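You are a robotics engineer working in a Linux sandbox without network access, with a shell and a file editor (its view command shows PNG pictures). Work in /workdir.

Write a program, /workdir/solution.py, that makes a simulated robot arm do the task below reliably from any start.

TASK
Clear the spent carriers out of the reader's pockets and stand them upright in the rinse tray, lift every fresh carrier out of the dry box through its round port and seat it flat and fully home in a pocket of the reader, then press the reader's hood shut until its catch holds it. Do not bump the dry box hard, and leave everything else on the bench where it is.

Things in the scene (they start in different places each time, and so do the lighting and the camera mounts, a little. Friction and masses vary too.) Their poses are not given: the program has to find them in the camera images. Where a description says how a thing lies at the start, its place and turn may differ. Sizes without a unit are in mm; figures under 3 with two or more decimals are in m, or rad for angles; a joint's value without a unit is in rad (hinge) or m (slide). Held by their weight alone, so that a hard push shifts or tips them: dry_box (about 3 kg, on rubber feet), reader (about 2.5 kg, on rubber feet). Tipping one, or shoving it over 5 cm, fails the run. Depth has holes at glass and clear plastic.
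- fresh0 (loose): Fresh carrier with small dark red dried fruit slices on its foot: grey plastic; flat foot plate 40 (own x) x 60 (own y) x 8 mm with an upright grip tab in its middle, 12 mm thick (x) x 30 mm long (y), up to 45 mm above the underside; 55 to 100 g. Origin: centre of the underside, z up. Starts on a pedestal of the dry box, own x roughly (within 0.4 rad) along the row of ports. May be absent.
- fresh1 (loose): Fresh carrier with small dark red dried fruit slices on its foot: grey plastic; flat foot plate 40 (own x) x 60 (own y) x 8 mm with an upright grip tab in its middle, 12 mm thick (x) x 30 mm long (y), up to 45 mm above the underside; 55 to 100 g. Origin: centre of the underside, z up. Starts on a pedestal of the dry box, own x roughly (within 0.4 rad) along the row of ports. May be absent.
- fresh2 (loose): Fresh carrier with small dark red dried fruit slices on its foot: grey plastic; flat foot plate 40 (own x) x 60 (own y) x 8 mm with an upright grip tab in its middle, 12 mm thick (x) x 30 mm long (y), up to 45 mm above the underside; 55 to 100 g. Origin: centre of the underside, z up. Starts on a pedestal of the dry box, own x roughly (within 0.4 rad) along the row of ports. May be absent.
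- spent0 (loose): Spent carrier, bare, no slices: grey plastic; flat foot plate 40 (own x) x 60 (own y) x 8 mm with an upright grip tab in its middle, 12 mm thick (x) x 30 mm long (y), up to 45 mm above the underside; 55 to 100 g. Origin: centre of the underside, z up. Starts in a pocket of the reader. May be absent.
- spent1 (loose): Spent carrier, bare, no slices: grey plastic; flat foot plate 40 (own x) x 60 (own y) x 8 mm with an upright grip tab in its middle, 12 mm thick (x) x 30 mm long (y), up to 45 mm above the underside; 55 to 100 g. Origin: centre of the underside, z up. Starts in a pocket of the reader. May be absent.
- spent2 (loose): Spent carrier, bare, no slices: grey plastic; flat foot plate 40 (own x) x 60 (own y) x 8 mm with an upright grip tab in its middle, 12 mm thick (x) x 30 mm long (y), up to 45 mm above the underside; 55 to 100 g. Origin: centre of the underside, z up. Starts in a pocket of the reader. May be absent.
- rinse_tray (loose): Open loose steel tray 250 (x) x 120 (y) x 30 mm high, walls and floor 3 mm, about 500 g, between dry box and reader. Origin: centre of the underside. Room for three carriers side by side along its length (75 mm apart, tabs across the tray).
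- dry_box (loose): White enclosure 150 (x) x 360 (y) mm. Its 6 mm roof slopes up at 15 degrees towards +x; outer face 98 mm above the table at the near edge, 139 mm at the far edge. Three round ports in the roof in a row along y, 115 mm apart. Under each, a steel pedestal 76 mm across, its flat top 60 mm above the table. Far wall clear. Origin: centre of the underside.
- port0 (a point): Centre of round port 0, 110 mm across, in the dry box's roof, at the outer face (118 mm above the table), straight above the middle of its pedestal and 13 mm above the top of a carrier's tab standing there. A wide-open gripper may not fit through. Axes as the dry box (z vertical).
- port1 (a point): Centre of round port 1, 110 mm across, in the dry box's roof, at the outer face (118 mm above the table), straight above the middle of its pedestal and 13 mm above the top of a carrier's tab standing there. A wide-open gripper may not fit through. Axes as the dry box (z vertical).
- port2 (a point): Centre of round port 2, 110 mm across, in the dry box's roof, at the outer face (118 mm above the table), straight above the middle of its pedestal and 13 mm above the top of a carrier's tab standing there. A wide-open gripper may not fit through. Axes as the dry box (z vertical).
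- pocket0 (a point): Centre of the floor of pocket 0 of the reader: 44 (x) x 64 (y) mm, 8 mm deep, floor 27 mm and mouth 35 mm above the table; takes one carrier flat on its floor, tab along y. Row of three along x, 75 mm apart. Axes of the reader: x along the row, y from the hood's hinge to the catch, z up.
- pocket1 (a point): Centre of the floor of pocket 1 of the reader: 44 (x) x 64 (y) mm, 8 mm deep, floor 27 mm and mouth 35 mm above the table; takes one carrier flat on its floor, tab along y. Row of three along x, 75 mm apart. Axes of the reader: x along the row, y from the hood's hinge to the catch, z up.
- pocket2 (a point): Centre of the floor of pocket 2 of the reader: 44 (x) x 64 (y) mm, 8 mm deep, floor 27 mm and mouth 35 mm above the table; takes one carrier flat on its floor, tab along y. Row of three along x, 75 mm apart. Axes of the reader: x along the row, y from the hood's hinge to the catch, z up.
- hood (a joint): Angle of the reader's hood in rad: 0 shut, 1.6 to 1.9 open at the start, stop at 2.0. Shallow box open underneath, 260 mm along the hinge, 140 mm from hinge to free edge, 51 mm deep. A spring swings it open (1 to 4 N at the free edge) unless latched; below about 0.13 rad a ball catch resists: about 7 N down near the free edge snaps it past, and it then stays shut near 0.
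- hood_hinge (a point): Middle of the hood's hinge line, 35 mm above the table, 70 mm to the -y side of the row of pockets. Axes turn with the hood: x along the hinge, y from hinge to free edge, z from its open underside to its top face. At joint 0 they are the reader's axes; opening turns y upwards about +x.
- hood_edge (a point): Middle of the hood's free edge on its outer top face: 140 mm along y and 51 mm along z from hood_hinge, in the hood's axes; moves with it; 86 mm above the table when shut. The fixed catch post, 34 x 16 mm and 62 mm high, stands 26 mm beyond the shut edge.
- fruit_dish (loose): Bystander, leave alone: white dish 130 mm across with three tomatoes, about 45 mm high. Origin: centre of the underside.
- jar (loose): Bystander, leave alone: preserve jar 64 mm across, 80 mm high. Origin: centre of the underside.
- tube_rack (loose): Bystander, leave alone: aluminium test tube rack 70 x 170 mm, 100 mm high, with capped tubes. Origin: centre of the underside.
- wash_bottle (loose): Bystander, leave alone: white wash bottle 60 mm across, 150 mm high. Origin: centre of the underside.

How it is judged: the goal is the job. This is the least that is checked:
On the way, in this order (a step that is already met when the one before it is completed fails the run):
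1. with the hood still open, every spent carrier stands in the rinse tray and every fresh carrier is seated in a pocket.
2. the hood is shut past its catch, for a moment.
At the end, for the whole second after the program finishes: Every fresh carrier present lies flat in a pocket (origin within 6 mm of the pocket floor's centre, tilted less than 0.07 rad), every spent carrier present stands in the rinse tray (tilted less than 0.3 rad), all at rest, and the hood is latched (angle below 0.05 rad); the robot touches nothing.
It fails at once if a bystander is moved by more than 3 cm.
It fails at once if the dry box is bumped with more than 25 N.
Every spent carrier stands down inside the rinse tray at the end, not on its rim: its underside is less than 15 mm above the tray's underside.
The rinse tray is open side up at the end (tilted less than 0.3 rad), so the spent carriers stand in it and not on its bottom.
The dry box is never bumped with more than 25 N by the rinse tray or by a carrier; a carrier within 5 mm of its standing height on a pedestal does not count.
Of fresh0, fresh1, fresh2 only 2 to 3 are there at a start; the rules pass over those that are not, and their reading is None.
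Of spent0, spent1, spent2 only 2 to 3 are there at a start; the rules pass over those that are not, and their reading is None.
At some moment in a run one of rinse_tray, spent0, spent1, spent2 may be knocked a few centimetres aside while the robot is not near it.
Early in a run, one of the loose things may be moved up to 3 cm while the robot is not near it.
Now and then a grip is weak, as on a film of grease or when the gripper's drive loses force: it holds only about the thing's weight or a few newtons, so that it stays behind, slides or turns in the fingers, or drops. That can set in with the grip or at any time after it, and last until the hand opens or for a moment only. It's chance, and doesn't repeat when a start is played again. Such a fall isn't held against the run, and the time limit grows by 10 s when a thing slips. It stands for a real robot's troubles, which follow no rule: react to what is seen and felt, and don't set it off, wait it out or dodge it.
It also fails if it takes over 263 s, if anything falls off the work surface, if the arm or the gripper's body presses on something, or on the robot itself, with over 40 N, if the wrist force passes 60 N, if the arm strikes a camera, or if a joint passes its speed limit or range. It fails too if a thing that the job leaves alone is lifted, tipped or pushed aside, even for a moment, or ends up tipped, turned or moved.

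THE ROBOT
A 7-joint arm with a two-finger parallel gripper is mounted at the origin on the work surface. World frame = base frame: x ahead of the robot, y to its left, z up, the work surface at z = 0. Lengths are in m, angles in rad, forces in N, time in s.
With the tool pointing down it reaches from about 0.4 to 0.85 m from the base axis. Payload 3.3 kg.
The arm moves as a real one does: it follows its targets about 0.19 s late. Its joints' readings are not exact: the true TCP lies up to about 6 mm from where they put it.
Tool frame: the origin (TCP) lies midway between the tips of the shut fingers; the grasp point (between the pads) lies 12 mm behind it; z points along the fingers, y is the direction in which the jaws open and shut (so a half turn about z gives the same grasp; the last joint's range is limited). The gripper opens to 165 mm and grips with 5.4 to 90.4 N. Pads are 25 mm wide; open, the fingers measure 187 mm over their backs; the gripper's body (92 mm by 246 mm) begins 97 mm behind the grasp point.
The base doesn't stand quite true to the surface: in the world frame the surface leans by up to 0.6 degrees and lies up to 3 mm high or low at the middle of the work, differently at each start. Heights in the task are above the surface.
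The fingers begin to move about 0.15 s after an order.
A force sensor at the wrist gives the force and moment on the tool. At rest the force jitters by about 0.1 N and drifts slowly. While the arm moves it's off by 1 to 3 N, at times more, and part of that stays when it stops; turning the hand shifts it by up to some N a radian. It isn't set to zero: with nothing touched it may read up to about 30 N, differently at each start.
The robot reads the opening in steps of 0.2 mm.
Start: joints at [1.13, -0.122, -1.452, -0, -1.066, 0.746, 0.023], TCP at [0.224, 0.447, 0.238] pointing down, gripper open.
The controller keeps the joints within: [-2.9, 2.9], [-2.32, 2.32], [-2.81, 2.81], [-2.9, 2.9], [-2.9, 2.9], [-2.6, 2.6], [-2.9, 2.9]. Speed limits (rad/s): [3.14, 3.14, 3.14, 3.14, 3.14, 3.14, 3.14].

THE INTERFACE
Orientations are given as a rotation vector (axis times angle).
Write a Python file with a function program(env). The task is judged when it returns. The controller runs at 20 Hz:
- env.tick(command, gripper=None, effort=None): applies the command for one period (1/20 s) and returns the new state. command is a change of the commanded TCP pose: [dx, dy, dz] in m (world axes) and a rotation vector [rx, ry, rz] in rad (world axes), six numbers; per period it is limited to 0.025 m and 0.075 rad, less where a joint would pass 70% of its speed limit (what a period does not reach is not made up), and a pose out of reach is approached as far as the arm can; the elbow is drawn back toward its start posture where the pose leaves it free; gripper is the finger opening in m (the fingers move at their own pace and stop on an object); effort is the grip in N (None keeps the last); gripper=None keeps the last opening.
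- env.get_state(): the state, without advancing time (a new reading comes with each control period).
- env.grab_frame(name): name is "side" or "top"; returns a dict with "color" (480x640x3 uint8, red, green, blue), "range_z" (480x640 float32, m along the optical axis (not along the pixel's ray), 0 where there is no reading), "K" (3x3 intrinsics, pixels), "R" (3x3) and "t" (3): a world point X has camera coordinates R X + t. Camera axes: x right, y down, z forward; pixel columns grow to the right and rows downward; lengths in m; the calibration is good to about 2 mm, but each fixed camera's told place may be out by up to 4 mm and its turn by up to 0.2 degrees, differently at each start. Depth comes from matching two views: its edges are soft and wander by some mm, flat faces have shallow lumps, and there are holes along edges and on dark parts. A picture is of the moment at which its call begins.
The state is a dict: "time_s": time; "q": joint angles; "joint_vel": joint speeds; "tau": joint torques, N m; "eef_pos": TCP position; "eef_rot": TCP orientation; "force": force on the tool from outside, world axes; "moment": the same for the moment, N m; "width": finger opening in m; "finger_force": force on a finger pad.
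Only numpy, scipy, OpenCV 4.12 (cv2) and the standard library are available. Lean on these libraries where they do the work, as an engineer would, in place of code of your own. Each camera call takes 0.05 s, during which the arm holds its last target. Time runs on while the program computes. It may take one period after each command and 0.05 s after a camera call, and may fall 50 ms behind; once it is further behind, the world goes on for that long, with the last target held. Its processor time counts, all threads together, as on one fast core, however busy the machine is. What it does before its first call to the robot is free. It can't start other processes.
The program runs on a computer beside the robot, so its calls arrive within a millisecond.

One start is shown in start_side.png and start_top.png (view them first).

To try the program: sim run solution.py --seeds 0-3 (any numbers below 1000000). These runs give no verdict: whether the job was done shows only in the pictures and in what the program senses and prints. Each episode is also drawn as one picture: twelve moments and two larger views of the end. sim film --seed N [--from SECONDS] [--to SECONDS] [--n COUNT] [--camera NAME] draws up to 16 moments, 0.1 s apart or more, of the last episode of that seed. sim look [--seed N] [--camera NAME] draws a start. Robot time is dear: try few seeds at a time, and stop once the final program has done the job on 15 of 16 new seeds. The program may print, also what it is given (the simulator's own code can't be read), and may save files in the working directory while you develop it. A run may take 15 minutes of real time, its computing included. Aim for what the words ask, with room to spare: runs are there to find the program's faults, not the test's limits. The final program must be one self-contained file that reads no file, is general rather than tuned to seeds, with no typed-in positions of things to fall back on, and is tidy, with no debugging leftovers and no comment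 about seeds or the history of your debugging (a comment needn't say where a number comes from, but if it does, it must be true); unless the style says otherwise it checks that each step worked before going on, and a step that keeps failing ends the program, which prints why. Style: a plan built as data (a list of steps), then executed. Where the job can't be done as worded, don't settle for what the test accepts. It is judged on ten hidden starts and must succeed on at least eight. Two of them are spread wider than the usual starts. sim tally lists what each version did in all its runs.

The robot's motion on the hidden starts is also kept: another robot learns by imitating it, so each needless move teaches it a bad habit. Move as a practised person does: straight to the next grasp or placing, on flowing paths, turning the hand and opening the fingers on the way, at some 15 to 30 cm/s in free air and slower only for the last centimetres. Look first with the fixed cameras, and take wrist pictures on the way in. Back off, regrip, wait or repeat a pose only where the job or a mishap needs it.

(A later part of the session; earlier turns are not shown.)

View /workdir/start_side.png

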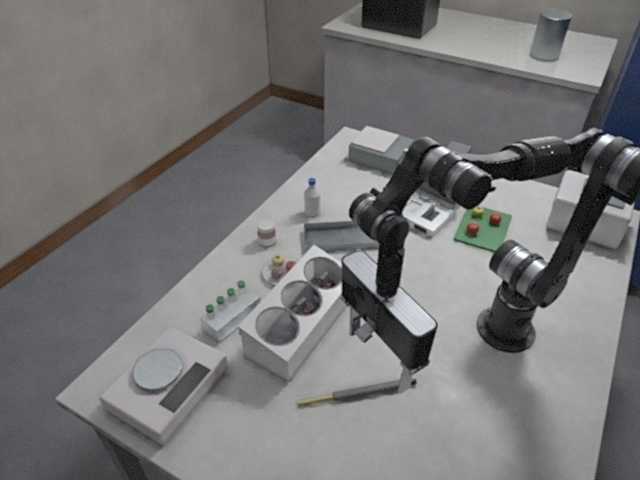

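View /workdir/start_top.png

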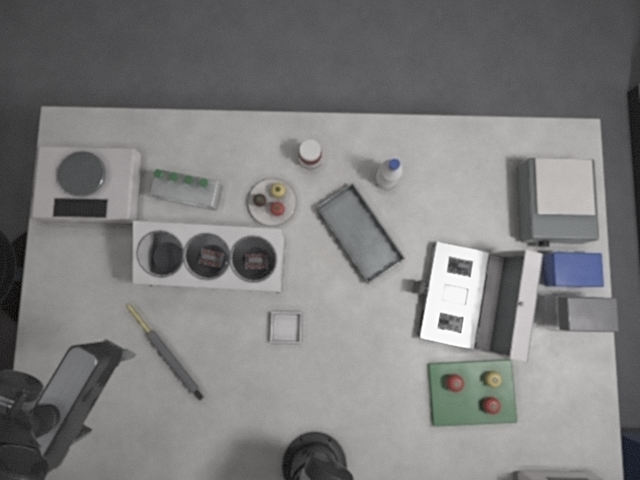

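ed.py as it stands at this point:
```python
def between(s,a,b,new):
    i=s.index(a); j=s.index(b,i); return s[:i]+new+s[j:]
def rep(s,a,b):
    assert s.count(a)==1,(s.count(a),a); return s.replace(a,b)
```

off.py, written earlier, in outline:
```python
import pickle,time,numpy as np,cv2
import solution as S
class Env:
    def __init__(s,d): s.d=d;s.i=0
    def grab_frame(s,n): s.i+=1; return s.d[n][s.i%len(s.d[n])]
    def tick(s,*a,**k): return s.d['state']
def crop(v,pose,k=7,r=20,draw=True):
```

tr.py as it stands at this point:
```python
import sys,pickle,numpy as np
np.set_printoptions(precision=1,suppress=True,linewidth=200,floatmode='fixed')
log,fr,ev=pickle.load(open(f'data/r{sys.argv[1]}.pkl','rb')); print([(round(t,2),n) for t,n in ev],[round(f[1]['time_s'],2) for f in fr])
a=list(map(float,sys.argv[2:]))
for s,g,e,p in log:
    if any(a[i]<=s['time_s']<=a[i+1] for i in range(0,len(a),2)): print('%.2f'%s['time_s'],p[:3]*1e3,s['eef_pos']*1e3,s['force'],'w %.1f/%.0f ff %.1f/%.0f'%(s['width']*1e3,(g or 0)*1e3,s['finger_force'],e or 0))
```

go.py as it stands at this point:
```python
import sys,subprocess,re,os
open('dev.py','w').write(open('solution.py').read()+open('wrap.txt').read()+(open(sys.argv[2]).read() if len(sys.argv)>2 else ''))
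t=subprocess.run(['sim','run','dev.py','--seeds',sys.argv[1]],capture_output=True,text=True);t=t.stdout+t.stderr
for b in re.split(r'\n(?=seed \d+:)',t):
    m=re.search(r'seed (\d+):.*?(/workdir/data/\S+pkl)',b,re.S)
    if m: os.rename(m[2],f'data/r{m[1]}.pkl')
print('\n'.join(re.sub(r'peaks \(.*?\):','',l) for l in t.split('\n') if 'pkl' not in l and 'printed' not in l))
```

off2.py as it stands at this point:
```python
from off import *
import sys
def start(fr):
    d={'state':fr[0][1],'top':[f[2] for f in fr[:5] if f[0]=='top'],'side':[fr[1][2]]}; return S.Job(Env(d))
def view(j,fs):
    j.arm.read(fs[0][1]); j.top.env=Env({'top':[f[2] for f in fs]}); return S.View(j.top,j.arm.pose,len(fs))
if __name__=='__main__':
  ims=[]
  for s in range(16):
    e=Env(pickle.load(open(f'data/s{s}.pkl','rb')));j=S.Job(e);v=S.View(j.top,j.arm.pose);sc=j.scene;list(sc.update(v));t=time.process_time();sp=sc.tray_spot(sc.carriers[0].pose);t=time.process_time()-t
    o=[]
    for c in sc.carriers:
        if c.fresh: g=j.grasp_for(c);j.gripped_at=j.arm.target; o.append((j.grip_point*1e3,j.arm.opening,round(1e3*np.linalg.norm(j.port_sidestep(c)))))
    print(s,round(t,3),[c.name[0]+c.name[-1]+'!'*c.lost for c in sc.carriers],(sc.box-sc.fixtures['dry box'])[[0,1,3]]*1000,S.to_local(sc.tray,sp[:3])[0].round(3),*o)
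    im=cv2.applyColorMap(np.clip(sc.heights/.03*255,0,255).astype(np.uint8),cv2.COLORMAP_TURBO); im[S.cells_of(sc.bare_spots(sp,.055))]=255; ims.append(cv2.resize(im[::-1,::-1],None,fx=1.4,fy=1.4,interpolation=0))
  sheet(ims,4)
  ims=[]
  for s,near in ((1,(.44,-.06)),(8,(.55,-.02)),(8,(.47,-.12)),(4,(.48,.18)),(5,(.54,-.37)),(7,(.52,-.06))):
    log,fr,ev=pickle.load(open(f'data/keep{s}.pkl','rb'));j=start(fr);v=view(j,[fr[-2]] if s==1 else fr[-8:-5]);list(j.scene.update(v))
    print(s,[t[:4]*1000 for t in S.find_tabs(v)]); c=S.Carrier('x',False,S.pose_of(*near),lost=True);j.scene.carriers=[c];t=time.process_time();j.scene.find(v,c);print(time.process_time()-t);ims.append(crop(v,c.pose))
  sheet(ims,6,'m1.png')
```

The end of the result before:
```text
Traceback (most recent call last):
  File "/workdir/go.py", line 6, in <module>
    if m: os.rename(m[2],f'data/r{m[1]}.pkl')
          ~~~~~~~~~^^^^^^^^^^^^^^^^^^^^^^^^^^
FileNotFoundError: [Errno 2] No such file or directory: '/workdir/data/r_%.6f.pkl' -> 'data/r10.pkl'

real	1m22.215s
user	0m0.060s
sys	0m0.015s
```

```bash
cd /workdir; ls -la data | grep r_; du -sh data; df -h . | tail -1; ls pics | tail -5; sim tally | tail
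```

```text
-rw-r--r-- 1 agent agent 58710790 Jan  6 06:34 r_-0.008538.pkl
-rw-r--r-- 1 agent agent 67108864 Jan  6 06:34 r_-0.024877.pkl
-rw-r--r-- 1 agent agent 67108864 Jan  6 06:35 r_0.013090.pkl
-rw-r--r-- 1 agent agent 67108864 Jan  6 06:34 r_0.019863.pkl
1.2G	data
/dev/vda        252G  3.7G   78G   5% /
film_39_9.png
film_43_10.png
film_43_11.png
film_43_12.png
film_43_13.png
version 1, cap.py: 2 runs, on seeds 0-1; peak wrist force 0 N, highest fall 0 mm, largest shift of a thing to be left alone 0 mm
version 2, cap.py: 14 runs, on seeds 2-15; peak wrist force 0 N, highest fall 0 mm, largest shift of a thing to be left alone 0 mm
version 3, ex1.py: 1 runs, on seeds 0; peak wrist force 10 N, highest fall 0 mm, largest shift of a thing to be left alone 0 mm
version 4, dev.py: 2 runs, on seeds 0-1; peak wrist force 28 N, highest fall 0 mm, largest shift of a thing to be left alone 0 mm
version 5, dev.py: 8 runs, on seeds 2-9; peak wrist force 0 N, highest fall 0 mm, largest shift of a thing to be left alone 0 mm
version 6, dev.py: 8 runs, on seeds 2-9; peak wrist force 47 N, highest fall 0 mm, largest shift of a thing to be left alone 4 mm
version 7, dev.py: 4 runs, on seeds 3-4,8-9; peak wrist force 15 N, highest fall 0 mm, largest shift of a thing to be left alone 0 mm
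version 8, dev.py: 4 runs, on seeds 10-13; peak wrist force 23 N, highest fall 106 mm, largest shift of a thing to be left alone 0 mm
The program as it stands hasn't run.
```

```bash
cd /workdir; rm data/r_*; python3 - <<'E'
from ed import *
w=open('wrap.txt').read()
w=rep(w,"_pk.dump((E.log,E.frames,E.ev),open(n,'wb')); print(n)","_pk.dump((E.log,len(E.frames),E.ev),open(n,'wb')); print(n)\n        for i,f in enumerate(E.frames): _pk.dump(f,open(n+'.%d'%i,'wb'))")
open('wrap.txt','w').write(w)
g=open('go.py').read()
g=rep(g,"    if m: os.rename(m[2],f'data/r{m[1]}.pkl')","""    if m and os.path.exists(m[2]):
        import pickle
        l,n,e=pickle.load(open(m[2],'rb')); fs=[m[2]+'.%d'%i for i in range(n)]
        pickle.dump((l,[pickle.load(open(f,'rb')) for f in fs],e),open(f'data/r{m[1]}.pkl','wb')); [os.remove(f) for f in fs+[m[2]]]""")
g=g.replace("t=t.stdout+t.stderr","t=t.stdout+t.stderr;open('all.log','a').write(t)")
open('go.py','w').write(g)
from off import *
ims=[]
for s in range(2,10):
    log,fr,ev=pickle.load(open(f'data/keep{s}.pkl','rb'))
    a,b=[cv2.GaussianBlur(f[2]['color'].astype(np.float32),(0,0),.7) for f in (fr[0],fr[-2])]
    ims.append(np.clip(128+3*(b-a*np.median(b/(a+1e-3))),0,255).astype(np.uint8)[100:,:,::-1])
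sheet(ims,3)
E
python3 go.py 10-13 drop.txt
```

View /workdir/m0.png

```text
seed 10: ran (70.42 s, 1.07 s of it while the program computed)
   {'wrist_N': 23.83, 'joint_speed': 0.3}
      6.9 FORCED DROP [ 0.48 -0.04  0.16]
    7.1 s: stand_in_tray (spent carrier from pocket 1): the grip went weak
    7.3 s: stand_in_tray (spent carrier from pocket 1): the carrier slipped out of the fingers
      7.5 search
       fit 279 2.56 [ 0.476  0.01   0.004  0.385 -0.049 -0.037]
      22.3 FORCED DROP [ 0.37 -0.24  0.16]
    22.5 s: seat_in_pocket (fresh carrier from port 1): the grip went weak
      22.5 park
    22.7 s: park (fresh carrier from port 1): the carrier slipped out of the fingers
      23.0 search
       fit 275 1.88 [ 3.600e-01 -2.990e-01  3.200e-02  3.036e+00 -2.290e-01 -3.000e-03]
    33.5 s: seat_in_pocket (fresh carrier from port 1): the carrier caught on the pocket's rim
      33.5 park
    33.9 s: park (fresh carrier from port 1): the hand met something on its way
    34.0 s: look_again: the hand met something on its way
      36.5 park
      40.5 search
       fit 225 2.18 [ 0.489 -0.079 -0.     3.069 -0.053  0.008]
        dip 3.8 end 2.2
      46.3-51.8 seat aim [-0.4  0.   0. ] seat [-0.1 -0.6  0. ]
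        dip 3.3 end 2.9
      56.3-63.1 seat aim [-0.4  0.   0. ] seat [ 0.4 -1.   0. ]
        lid 276 0.08400052785873412
    done: carriers swapped and hood latched
seed 11: ran (65.98 s, 0.78 s of it while the program computed)
   {'wrist_N': 13.68, 'joint_speed': 0.33}
      5.5 FORCED DROP [ 0.42 -0.22  0.13]
    5.7 s: stand_in_tray (spent carrier from pocket 0): the grip went weak
    5.9 s: stand_in_tray (spent carrier from pocket 0): the carrier slipped out of the fingers
      6.1 search
       fit 285 2.18 [ 0.494 -0.169  0.035 -1.061 -0.011  0.009]
      27.0 FORCED DROP [ 0.43 -0.15  0.17]
    27.2 s: seat_in_pocket (fresh carrier from port 0): the grip went weak
      27.2 park
    27.4 s: park (fresh carrier from port 0): the carrier slipped out of the fingers
      27.7 search
       fit 270 2.03 [ 0.413 -0.22   0.032 -2.928 -0.164 -0.007]
        dip -0.9 end -1.3
      33.3-38.4 seat aim [ 4. -0.  0.] seat [7.  1.2 0. ]
        dip 1.5 end 1.2
      41.9-47.6 seat aim [ 4. -0.  0.] seat [ 4.4 -5.1  0. ]
        dip 2.0 end 1.0
      51.5-58.1 seat aim [ 4. -0.  0.] seat [ 5.8 -1.4  0. ]
        lid 309 0.08729517459869385
    done: carriers swapped and hood latched
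seed 12: ran (51.74 s, 0.69 s of it while the program computed)
   {'wrist_N': 14.11, 'joint_speed': 0.29}
      6.5 FORCED DROP [0.58 0.04 0.13]
    6.7 s: stand_in_tray (spent carrier from pocket 0): the grip went weak
    6.9 s: stand_in_tray (spent carrier from pocket 0): the carrier slipped out of the fingers
      7.2 search
       fit 387 2.61 [0.627 0.059 0.003 1.564 0.011 0.02 ]
    the tray has moved
    21.1 s: seat_in_pocket (fresh carrier from port 0): the grip went weak
      21.1 park
      22.2 FORCED DROP [ 0.43 -0.02  0.1 ]
    22.6 s: park (fresh carrier from port 0): the carrier slipped out of the fingers
      22.9 search
       fit 240 2.21 [ 4.260e-01 -6.000e-03  1.000e-03  2.906e+00  2.700e-02  1.300e-02]
        dip 5.1 end 4.5
      28.2-33.3 seat aim [1.4 0.  0. ] seat [ 3.4 -0.3  0. ]
        dip 3.2 end 3.0
      37.4-43.8 seat aim [1.4 0.  0. ] seat [ 1.8 -5.3  0. ]
        lid 267 0.08435094356536865
    done: carriers swapped and hood latched
seed 13: ran (37.41 s, 1.56 s of it while the program computed)
   {'wrist_N': 25.88, 'joint_speed': 0.29}
    5.0 s: stand_in_tray (spent carrier from pocket 0): the grip went weak
      7.9 FORCED DROP [ 0.44 -0.13  0.16]
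    8.1 s: stand_in_tray (spent carrier from pocket 0): the grip went weak
    8.3 s: stand_in_tray (spent carrier from pocket 0): the carrier slipped out of the fingers
      8.5 search
       fit 289 2.01 [ 0.384 -0.078  0.02  -0.131  1.24   3.124]
      10.5 stand_up
    14.2 s: stand_up (spent carrier from pocket 0): the hand met something on its way
      14.4 search
    14.5 s: search (spent carrier from pocket 0): the hand met something on its way
      14.5 search
       fit 301 2.29 [ 0.384 -0.081  0.019 -2.991 -1.239  3.025]
      16.9 stand_up
    19.6 s: stand_up (spent carrier from pocket 0): the hand met something on its way
      19.9 search
       fit 306 2.17 [ 0.383 -0.081  0.02   0.277  1.248 -2.975]
      22.2 stand_up
    24.9 s: stand_up (spent carrier from pocket 0): the hand met something on its way
      25.2 search
       fit 313 2.3 [ 0.382 -0.082  0.019 -2.693 -1.255  2.97 ]
      27.5 stand_up
    30.3 s: stand_up (spent carrier from pocket 0): the hand met something on its way
      30.5 search
       fit 321 2.17 [ 0.38  -0.084  0.02   0.514  1.244 -3.039]
      32.9 stand_up
    35.7 s: stand_up (spent carrier from pocket 0): the hand met something on its way
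    stopped: search (spent carrier from pocket 0) keeps failing; last trouble: the hand met something on its way
seed 10 drawn, picture: /workdir/pics/film_47_10.png
seed 11 drawn, picture: /workdir/pics/film_47_11.png
seed 12 drawn, picture: /workdir/pics/film_47_12.png
seed 13 drawn, picture: /workdir/pics/film_47_13.png
4 run
```

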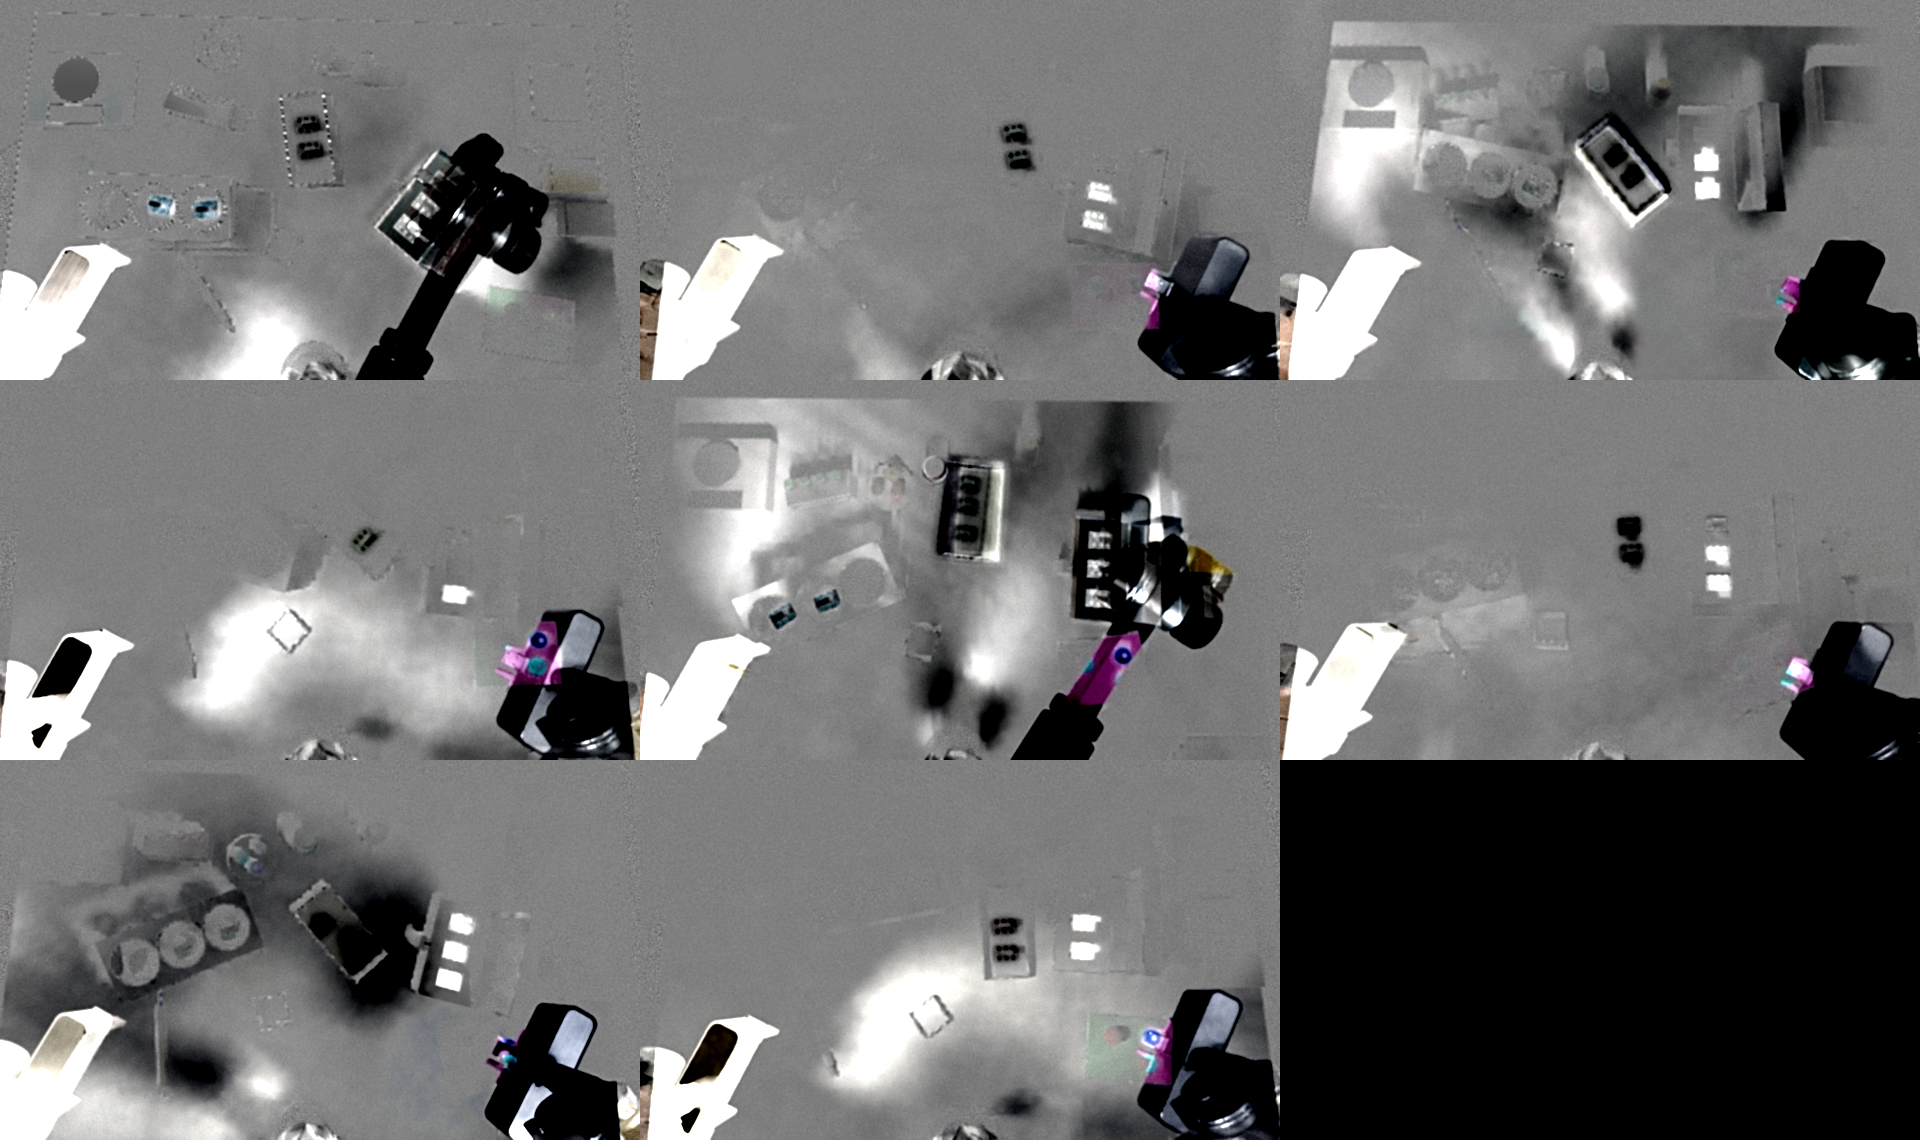

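```bash
cd /workdir; python3 tr.py 13 13.5 14.6 | cut -c1-200; python3 tr.py 10 31.6 34.2| cut -c1-200; sim film --seed 13 --from 10.5 --to 15 --n 8; python3 - <<'E'
from off2 import *
log,fr,ev=pickle.load(open('data/keep2.pkl','rb')); print(np.ptp([f[2]['t'] for f in fr if f[0]=='top'],0))
np.set_printoptions(precision=3)
ims=[]
for s,t,near in ((13,10.5,(.4,-.1)),(10,26,(.36,-.3))):
    log,fr,ev=pickle.load(open(f'data/r{s}.pkl','rb'));j=start(fr);fs=[f for f in fr if f[1]['time_s']<t]
    k=[i for i in range(len(fs)-2) if fs[i+2][1]['time_s']-fs[i][1]['time_s']<.12][-1]
    v=view(j,fs[k:k+3]); c=S.Carrier('x',False,S.pose_of(*near),lost=True);j.scene.carriers=[c];j.scene.find(v,c);ims+=[crop(v,c.pose,10),crop(v,c.pose,10,draw=False)]; print(j.top.plane,j.side.plane,j.scene.pockets())
    for st,g,e,p in log:
        if abs(st['time_s']-14.2)<.03: print(p,st['q'])
sheet(ims,4)
E
```

View /workdir/m0.png

```text
[(0.15, 'pick'), (4.16, 'take_hold'), (4.76, 'stand_in_tray'), (6.01, 'pick'), (6.21, 'take_hold'), (6.71, 'stand_in_tray'), (8.06, 'stand_in_tray'), (8.51, 'search'), (10.51, 'stand_up'), (14.4, 'sea
13.50 [353.0 -73.6  56.6] [355.8 -72.0  86.1] [-0.7 15.1  3.6] w 54.0/54 ff 0.0/8
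13.55 [353.0 -73.6  53.2] [355.4 -72.6  78.7] [-0.0 14.8  3.1] w 54.0/54 ff 0.0/8
13.60 [353.0 -73.6  49.7] [355.1 -72.9  72.3] [-0.6 15.4  2.6] w 54.0/54 ff 0.0/8
13.65 [353.0 -73.6  46.2] [355.0 -73.0  66.9] [ 0.0 15.3  2.8] w 54.0/54 ff 0.0/8
13.70 [353.0 -73.6  42.8] [355.1 -73.0  62.4] [ 0.2 15.7  4.2] w 54.0/54 ff 0.0/8
13.75 [353.0 -73.6  39.3] [355.2 -73.1  58.3] [ 0.5 15.9  4.0] w 54.0/54 ff 0.0/8
13.80 [353.0 -73.6  35.9] [355.3 -73.2  54.4] [-0.0 15.3  4.1] w 54.0/54 ff 0.0/8
13.85 [353.0 -73.6  32.4] [355.4 -73.3  50.8] [ 0.8 15.6  4.0] w 54.0/54 ff 0.0/8
13.90 [353.0 -73.6  29.0] [355.4 -73.3  47.2] [ 0.2 15.6  4.2] w 54.0/54 ff 0.0/8
13.95 [353.0 -73.6  25.5] [355.4 -73.3  43.6] [-0.1 15.5  3.8] w 54.0/54 ff 0.0/8
14.00 [353.0 -73.6  22.1] [355.4 -73.4  40.1] [ 0.2 15.6  4.4] w 54.0/54 ff 0.0/8
14.05 [353.0 -73.6  19.3] [355.3 -73.4  36.6] [-0.1 15.7  4.5] w 54.0/54 ff 0.0/8
14.10 [353.0 -73.6  18.3] [355.1 -74.9  34.3] [-4.0 16.1 23.2] w 54.0/54 ff 9.5/8
14.15 [354.9 -74.8  31.5] [354.7 -77.3  33.1] [-6.6 12.5 33.1] w 54.0/54 ff 15.1/8
14.20 [354.9 -74.8  31.5] [354.7 -78.2  32.8] [-5.2 12.8 26.3] w 54.0/72 ff 11.5/8
14.25 [354.9 -74.8  31.5] [354.9 -78.4  33.0] [-4.0 13.2 20.0] w 54.0/72 ff 8.4/8
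14.30 [354.9 -74.8  31.5] [355.5 -78.2  33.4] [-2.3 14.6 13.8] w 54.0/72 ff 5.1/8
14.35 [354.9 -74.8  31.5] [356.0 -76.7  33.6] [-0.9 14.8  9.4] w 59.8/72 ff 2.7/8
14.40 [354.9 -74.8  31.5] [356.3 -75.5  33.5] [-0.1 15.9  5.0] w 67.5/72 ff 0.5/8
14.45 [354.9 -74.8  32.5] [356.3 -74.5  33.6] [ 0.4 17.5  4.6] w 70.4/72 ff 0.4/8
14.50 [356.2 -74.4  30.8] [356.2 -74.5  33.9] [ 0.1 15.9  3.7] w 71.5/72 ff 0.0/8
14.55 [356.2 -74.4  31.8] [356.2 -74.4  34.3] [ 0.1 15.6  3.7] w 71.8/72 ff 0.0/8
14.60 [356.2 -74.4  34.7] [356.6 -74.3  34.7] [ 0.2 15.4  3.4] w 72.0/72 ff 0.0/8
[(0.15, 'pick'), (4.46, 'take_hold'), (5.06, 'stand_in_tray'), (7.06, 'stand_in_tray'), (7.51, 'search'), (9.71, 'pick'), (11.86, 'take_hold'), (12.46, 'stand_in_tray'), (16.41, 'pick'), (18.81, 'take
31.60 [ 366.5 -305.9   53.8] [ 367.8 -306.5   53.1] [2.0 9.8 5.9] w 11.7/0 ff 55.0/55
31.65 [ 366.5 -305.9   53.1] [ 367.8 -306.5   52.6] [ 2.2 10.6 10.0] w 11.7/0 ff 55.0/55
31.70 [ 366.5 -305.9   56.7] [ 367.8 -306.6   52.4] [ 2.3 10.9 12.5] w 11.7/0 ff 55.0/55
31.75 [ 366.5 -305.9   57.7] [ 367.8 -306.6   52.4] [ 2.4 10.8 12.4] w 11.7/0 ff 55.0/55
31.80 [ 367.5 -304.9   58.0] [ 367.8 -306.6   52.3] [ 2.4 10.7 12.5] w 11.7/0 ff 55.0/55
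31.85 [ 368.6 -304.0   58.3] [ 367.8 -306.6   52.3] [ 2.5 10.8 12.5] w 11.7/0 ff 55.0/55
31.90 [ 369.6 -303.0   58.6] [ 367.8 -306.6   52.4] [ 2.0 10.3 11.8] w 11.7/0 ff 55.0/55
31.95 [ 370.7 -302.1   58.9] [ 367.9 -306.4   52.6] [1.5 9.4 9.5] w 11.7/0 ff 55.0/55
32.00 [ 371.8 -301.1   59.1] [ 367.8 -306.5   52.8] [1.7 9.9 7.1] w 11.7/0 ff 55.0/55
32.05 [ 372.8 -300.2   59.2] [ 367.9 -306.4   53.1] [0.3 7.8 5.7] w 11.7/0 ff 55.0/55
32.10 [ 373.6 -304.1   59.2] [ 369.2 -305.2   53.5] [1.6 9.9 5.9] w 11.7/0 ff 55.0/55
32.15 [ 374.6 -304.1   59.2] [ 370.7 -304.1   54.0] [ 1.6 10.1  5.9] w 11.7/0 ff 55.0/55
32.20 [ 375.6 -304.2   59.1] [ 372.5 -303.3   54.4] [1.7 9.7 5.7] w 11.7/0 ff 55.0/55
32.25 [ 376.6 -304.2   58.9] [ 373.7 -303.1   54.7] [1.7 9.5 5.3] w 11.7/0 ff 55.0/55
32.30 [ 377.6 -304.3   58.6] [ 374.6 -303.5   54.9] [1.7 9.9 5.6] w 11.7/0 ff 55.0/55
32.35 [ 378.6 -304.3   58.3] [ 375.6 -304.0   55.0] [1.6 9.8 5.6] w 11.7/0 ff 55.0/55
32.40 [ 379.6 -304.4   58.1] [ 376.7 -304.4   55.0] [2.1 9.9 5.7] w 11.7/0 ff 55.0/55
32.45 [ 380.6 -304.5   57.8] [ 376.8 -304.4   54.9] [ 0.4 10.1  6.5] w 11.7/0 ff 55.0/55
32.50 [ 381.6 -304.5   57.5] [ 376.8 -304.5   54.8] [ 0.7 10.7  6.3] w 11.7/0 ff 55.0/55
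32.55 [ 382.6 -304.6   57.3] [ 376.8 -304.7   54.7] [-0.3 11.2  6.9] w 11.7/0 ff 55.0/55
32.60 [ 383.6 -304.6   57.1] [ 377.0 -304.6   54.5] [-3.1  9.3  9.6] w 11.7/0 ff 55.0/55
32.65 [ 384.6 -304.7   57.0] [ 377.1 -304.6   54.4] [-5.1  9.8 11.5] w 11.7/0 ff 55.0/55
32.70 [ 385.6 -304.7   57.0] [ 377.2 -304.6   54.5] [-6.2  9.9 12.7] w 11.7/0 ff 55.0/55
32.75 [ 386.6 -304.8   57.0] [ 377.3 -304.7   54.5] [-7.0 10.3 13.6] w 11.7/0 ff 55.0/55
32.80 [ 387.6 -304.8   57.0] [ 377.3 -304.7   54.5] [-7.5 10.8 14.1] w 11.7/0 ff 55.0/55
32.85 [ 388.6 -304.9   57.1] [ 377.4 -304.7   54.5] [-8.3 11.2 14.5] w 11.7/0 ff 55.0/55
32.90 [ 389.6 -305.0   57.1] [ 377.5 -304.7   54.5] [-9.1 11.5 15.1] w 11.7/0 ff 55.0/55
32.95 [ 390.6 -305.0   57.2] [ 377.6 -304.7   54.5] [-10.0  11.3  15.6] w 11.7/0 ff 55.0/55
33.00 [ 386.8 -304.8   57.3] [ 377.6 -304.7   54.5] [-11.2  11.2  15.9] w 11.7/0 ff 55.0/55
33.05 [ 386.6 -304.9   57.1] [ 377.7 -304.7   54.5] [-11.0  11.4  16.3] w 11.7/0 ff 55.0/55
33.10 [ 386.1 -305.1   56.5] [ 377.7 -304.7   54.5] [-11.0  11.7  16.0] w 11.7/0 ff 55.0/55
33.15 [ 385.5 -305.5   55.8] [ 377.6 -304.8   54.6] [-10.1  10.7  12.4] w 11.7/0 ff 55.0/55
33.20 [ 384.8 -305.9   54.8] [ 377.5 -304.8   54.4] [-10.1  10.6  13.9] w 11.7/0 ff 55.0/55
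33.25 [ 384.1 -306.3   53.7] [ 377.1 -305.0   53.9] [-10.2  10.4  13.1] w 11.7/0 ff 55.0/55
33.30 [ 383.4 -306.7   52.7] [ 376.7 -305.2   53.0] [-9.8 10.4 12.2] w 11.7/0 ff 55.0/55
33.35 [ 382.9 -307.0   51.8] [ 376.1 -305.4   51.9] [-10.1  11.5  15.7] w 11.7/0 ff 55.0/55
33.40 [ 382.6 -307.2   51.2] [ 375.7 -305.7   51.5] [-10.0  12.9  20.1] w 11.7/0 ff 55.0/55
33.45 [ 382.5 -307.3   51.0] [ 375.3 -306.0   51.4] [-9.8 14.0 24.6] w 11.7/0 ff 55.0/55
33.50 [ 382.5 -307.3   53.8] [ 374.9 -306.3   51.5] [-10.7  15.3  26.7] w 11.7/0 ff 55.0/55
33.55 [ 382.5 -307.3   55.1] [ 374.7 -306.5   51.6] [-10.7  14.7  25.3] w 11.7/0 ff 55.0/55
33.60 [ 382.5 -307.3   57.8] [ 374.6 -306.7   51.9] [-10.4  14.0  21.2] w 11.7/0 ff 55.0/55
33.65 [ 382.5 -307.3   62.5] [ 374.5 -306.8   52.2] [-9.7 13.0 15.0] w 11.7/0 ff 55.0/55
33.70 [ 382.5 -307.3   67.8] [ 374.5 -306.9   52.7] [-9.0 11.2  5.2] w 11.7/0 ff 55.1/55
33.75 [ 382.5 -307.3   74.8] [ 375.3 -307.0   53.3] [-8.2 10.5  4.3] w 11.7/0 ff 55.0/55
33.80 [ 382.5 -307.3   83.8] [ 381.3 -306.9   56.0] [ 2.5 11.2  3.9] w 11.7/0 ff 55.0/55
33.85 [ 381.0 -306.7   63.8] [ 386.0 -307.5   61.2] [3.2 9.0 4.5] w 11.7/0 ff 55.0/55
33.90 [ 381.0 -306.7   65.0] [ 387.6 -308.1   66.1] [1.6 9.2 9.3] w 11.7/0 ff 55.0/55
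33.95 [ 381.0 -306.7   67.8] [ 387.6 -308.5   66.6] [2.9 9.5 4.9] w 11.7/0 ff 55.0/55
34.00 [ 387.0 -308.1   71.4] [ 386.2 -307.8   66.2] [ 1.9 10.2  5.7] w 11.7/0 ff 55.0/55
34.05 [ 387.0 -308.1   72.6] [ 385.1 -307.3   66.0] [2.0 9.9 5.4] w 11.7/0 ff 55.0/55
34.10 [ 387.0 -308.1   75.4] [ 384.5 -307.2   66.2] [ 1.3 10.5  5.1] w 11.7/0 ff 55.0/55
34.15 [ 387.0 -308.1   80.2] [ 385.1 -307.9   67.0] [1.8 9.9 5.4] w 11.7/0 ff 55.0/55
34.20 [ 387.0 -308.1   85.3] [ 386.0 -308.6   68.6] [ 1.5 10.3  5.2] w 11.7/0 ff 55.0/55
picture: /workdir/pics/part_0_13.png
[0. 0. 0.]
   fit 124 2.32 [ 0.431 -0.239  0.028  2.969 -0.044  0.005]
[-0.001  0.005  0.003] [-0.01   0.001  0.007] [array([ 0.433, -0.236,  0.027, -0.305,  0.   ,  0.   ]), array([ 0.504, -0.258,  0.027, -0.305,  0.   ,  0.   ]), array([ 0.576, -0.281,  0.027, -0.305,  0.   ,  0.   ])]
[ 0.355 -0.075  0.032 -1.689 -0.01   0.005] [-0.165 -0.437 -2.089 -0.015 -1.079  0.41  -0.043]
   fit 277 1.8 [ 0.36  -0.298  0.032 -0.11   0.22  -0.039]
[-0.008  0.006 -0.002] [-0.01   0.004  0.002] [array([ 0.37 , -0.299,  0.027, -0.06 ,  0.   ,  0.   ]), array([ 0.445, -0.303,  0.027, -0.06 ,  0.   ,  0.   ]), array([ 0.52 , -0.308,  0.027, -0.06 ,  0.   ,  0.   ])]
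[ 0.533 -0.007  0.149  0.238  0.     0.   ] [-0.086 -0.019 -1.518  0.006 -0.992  0.658 -1.845]
```

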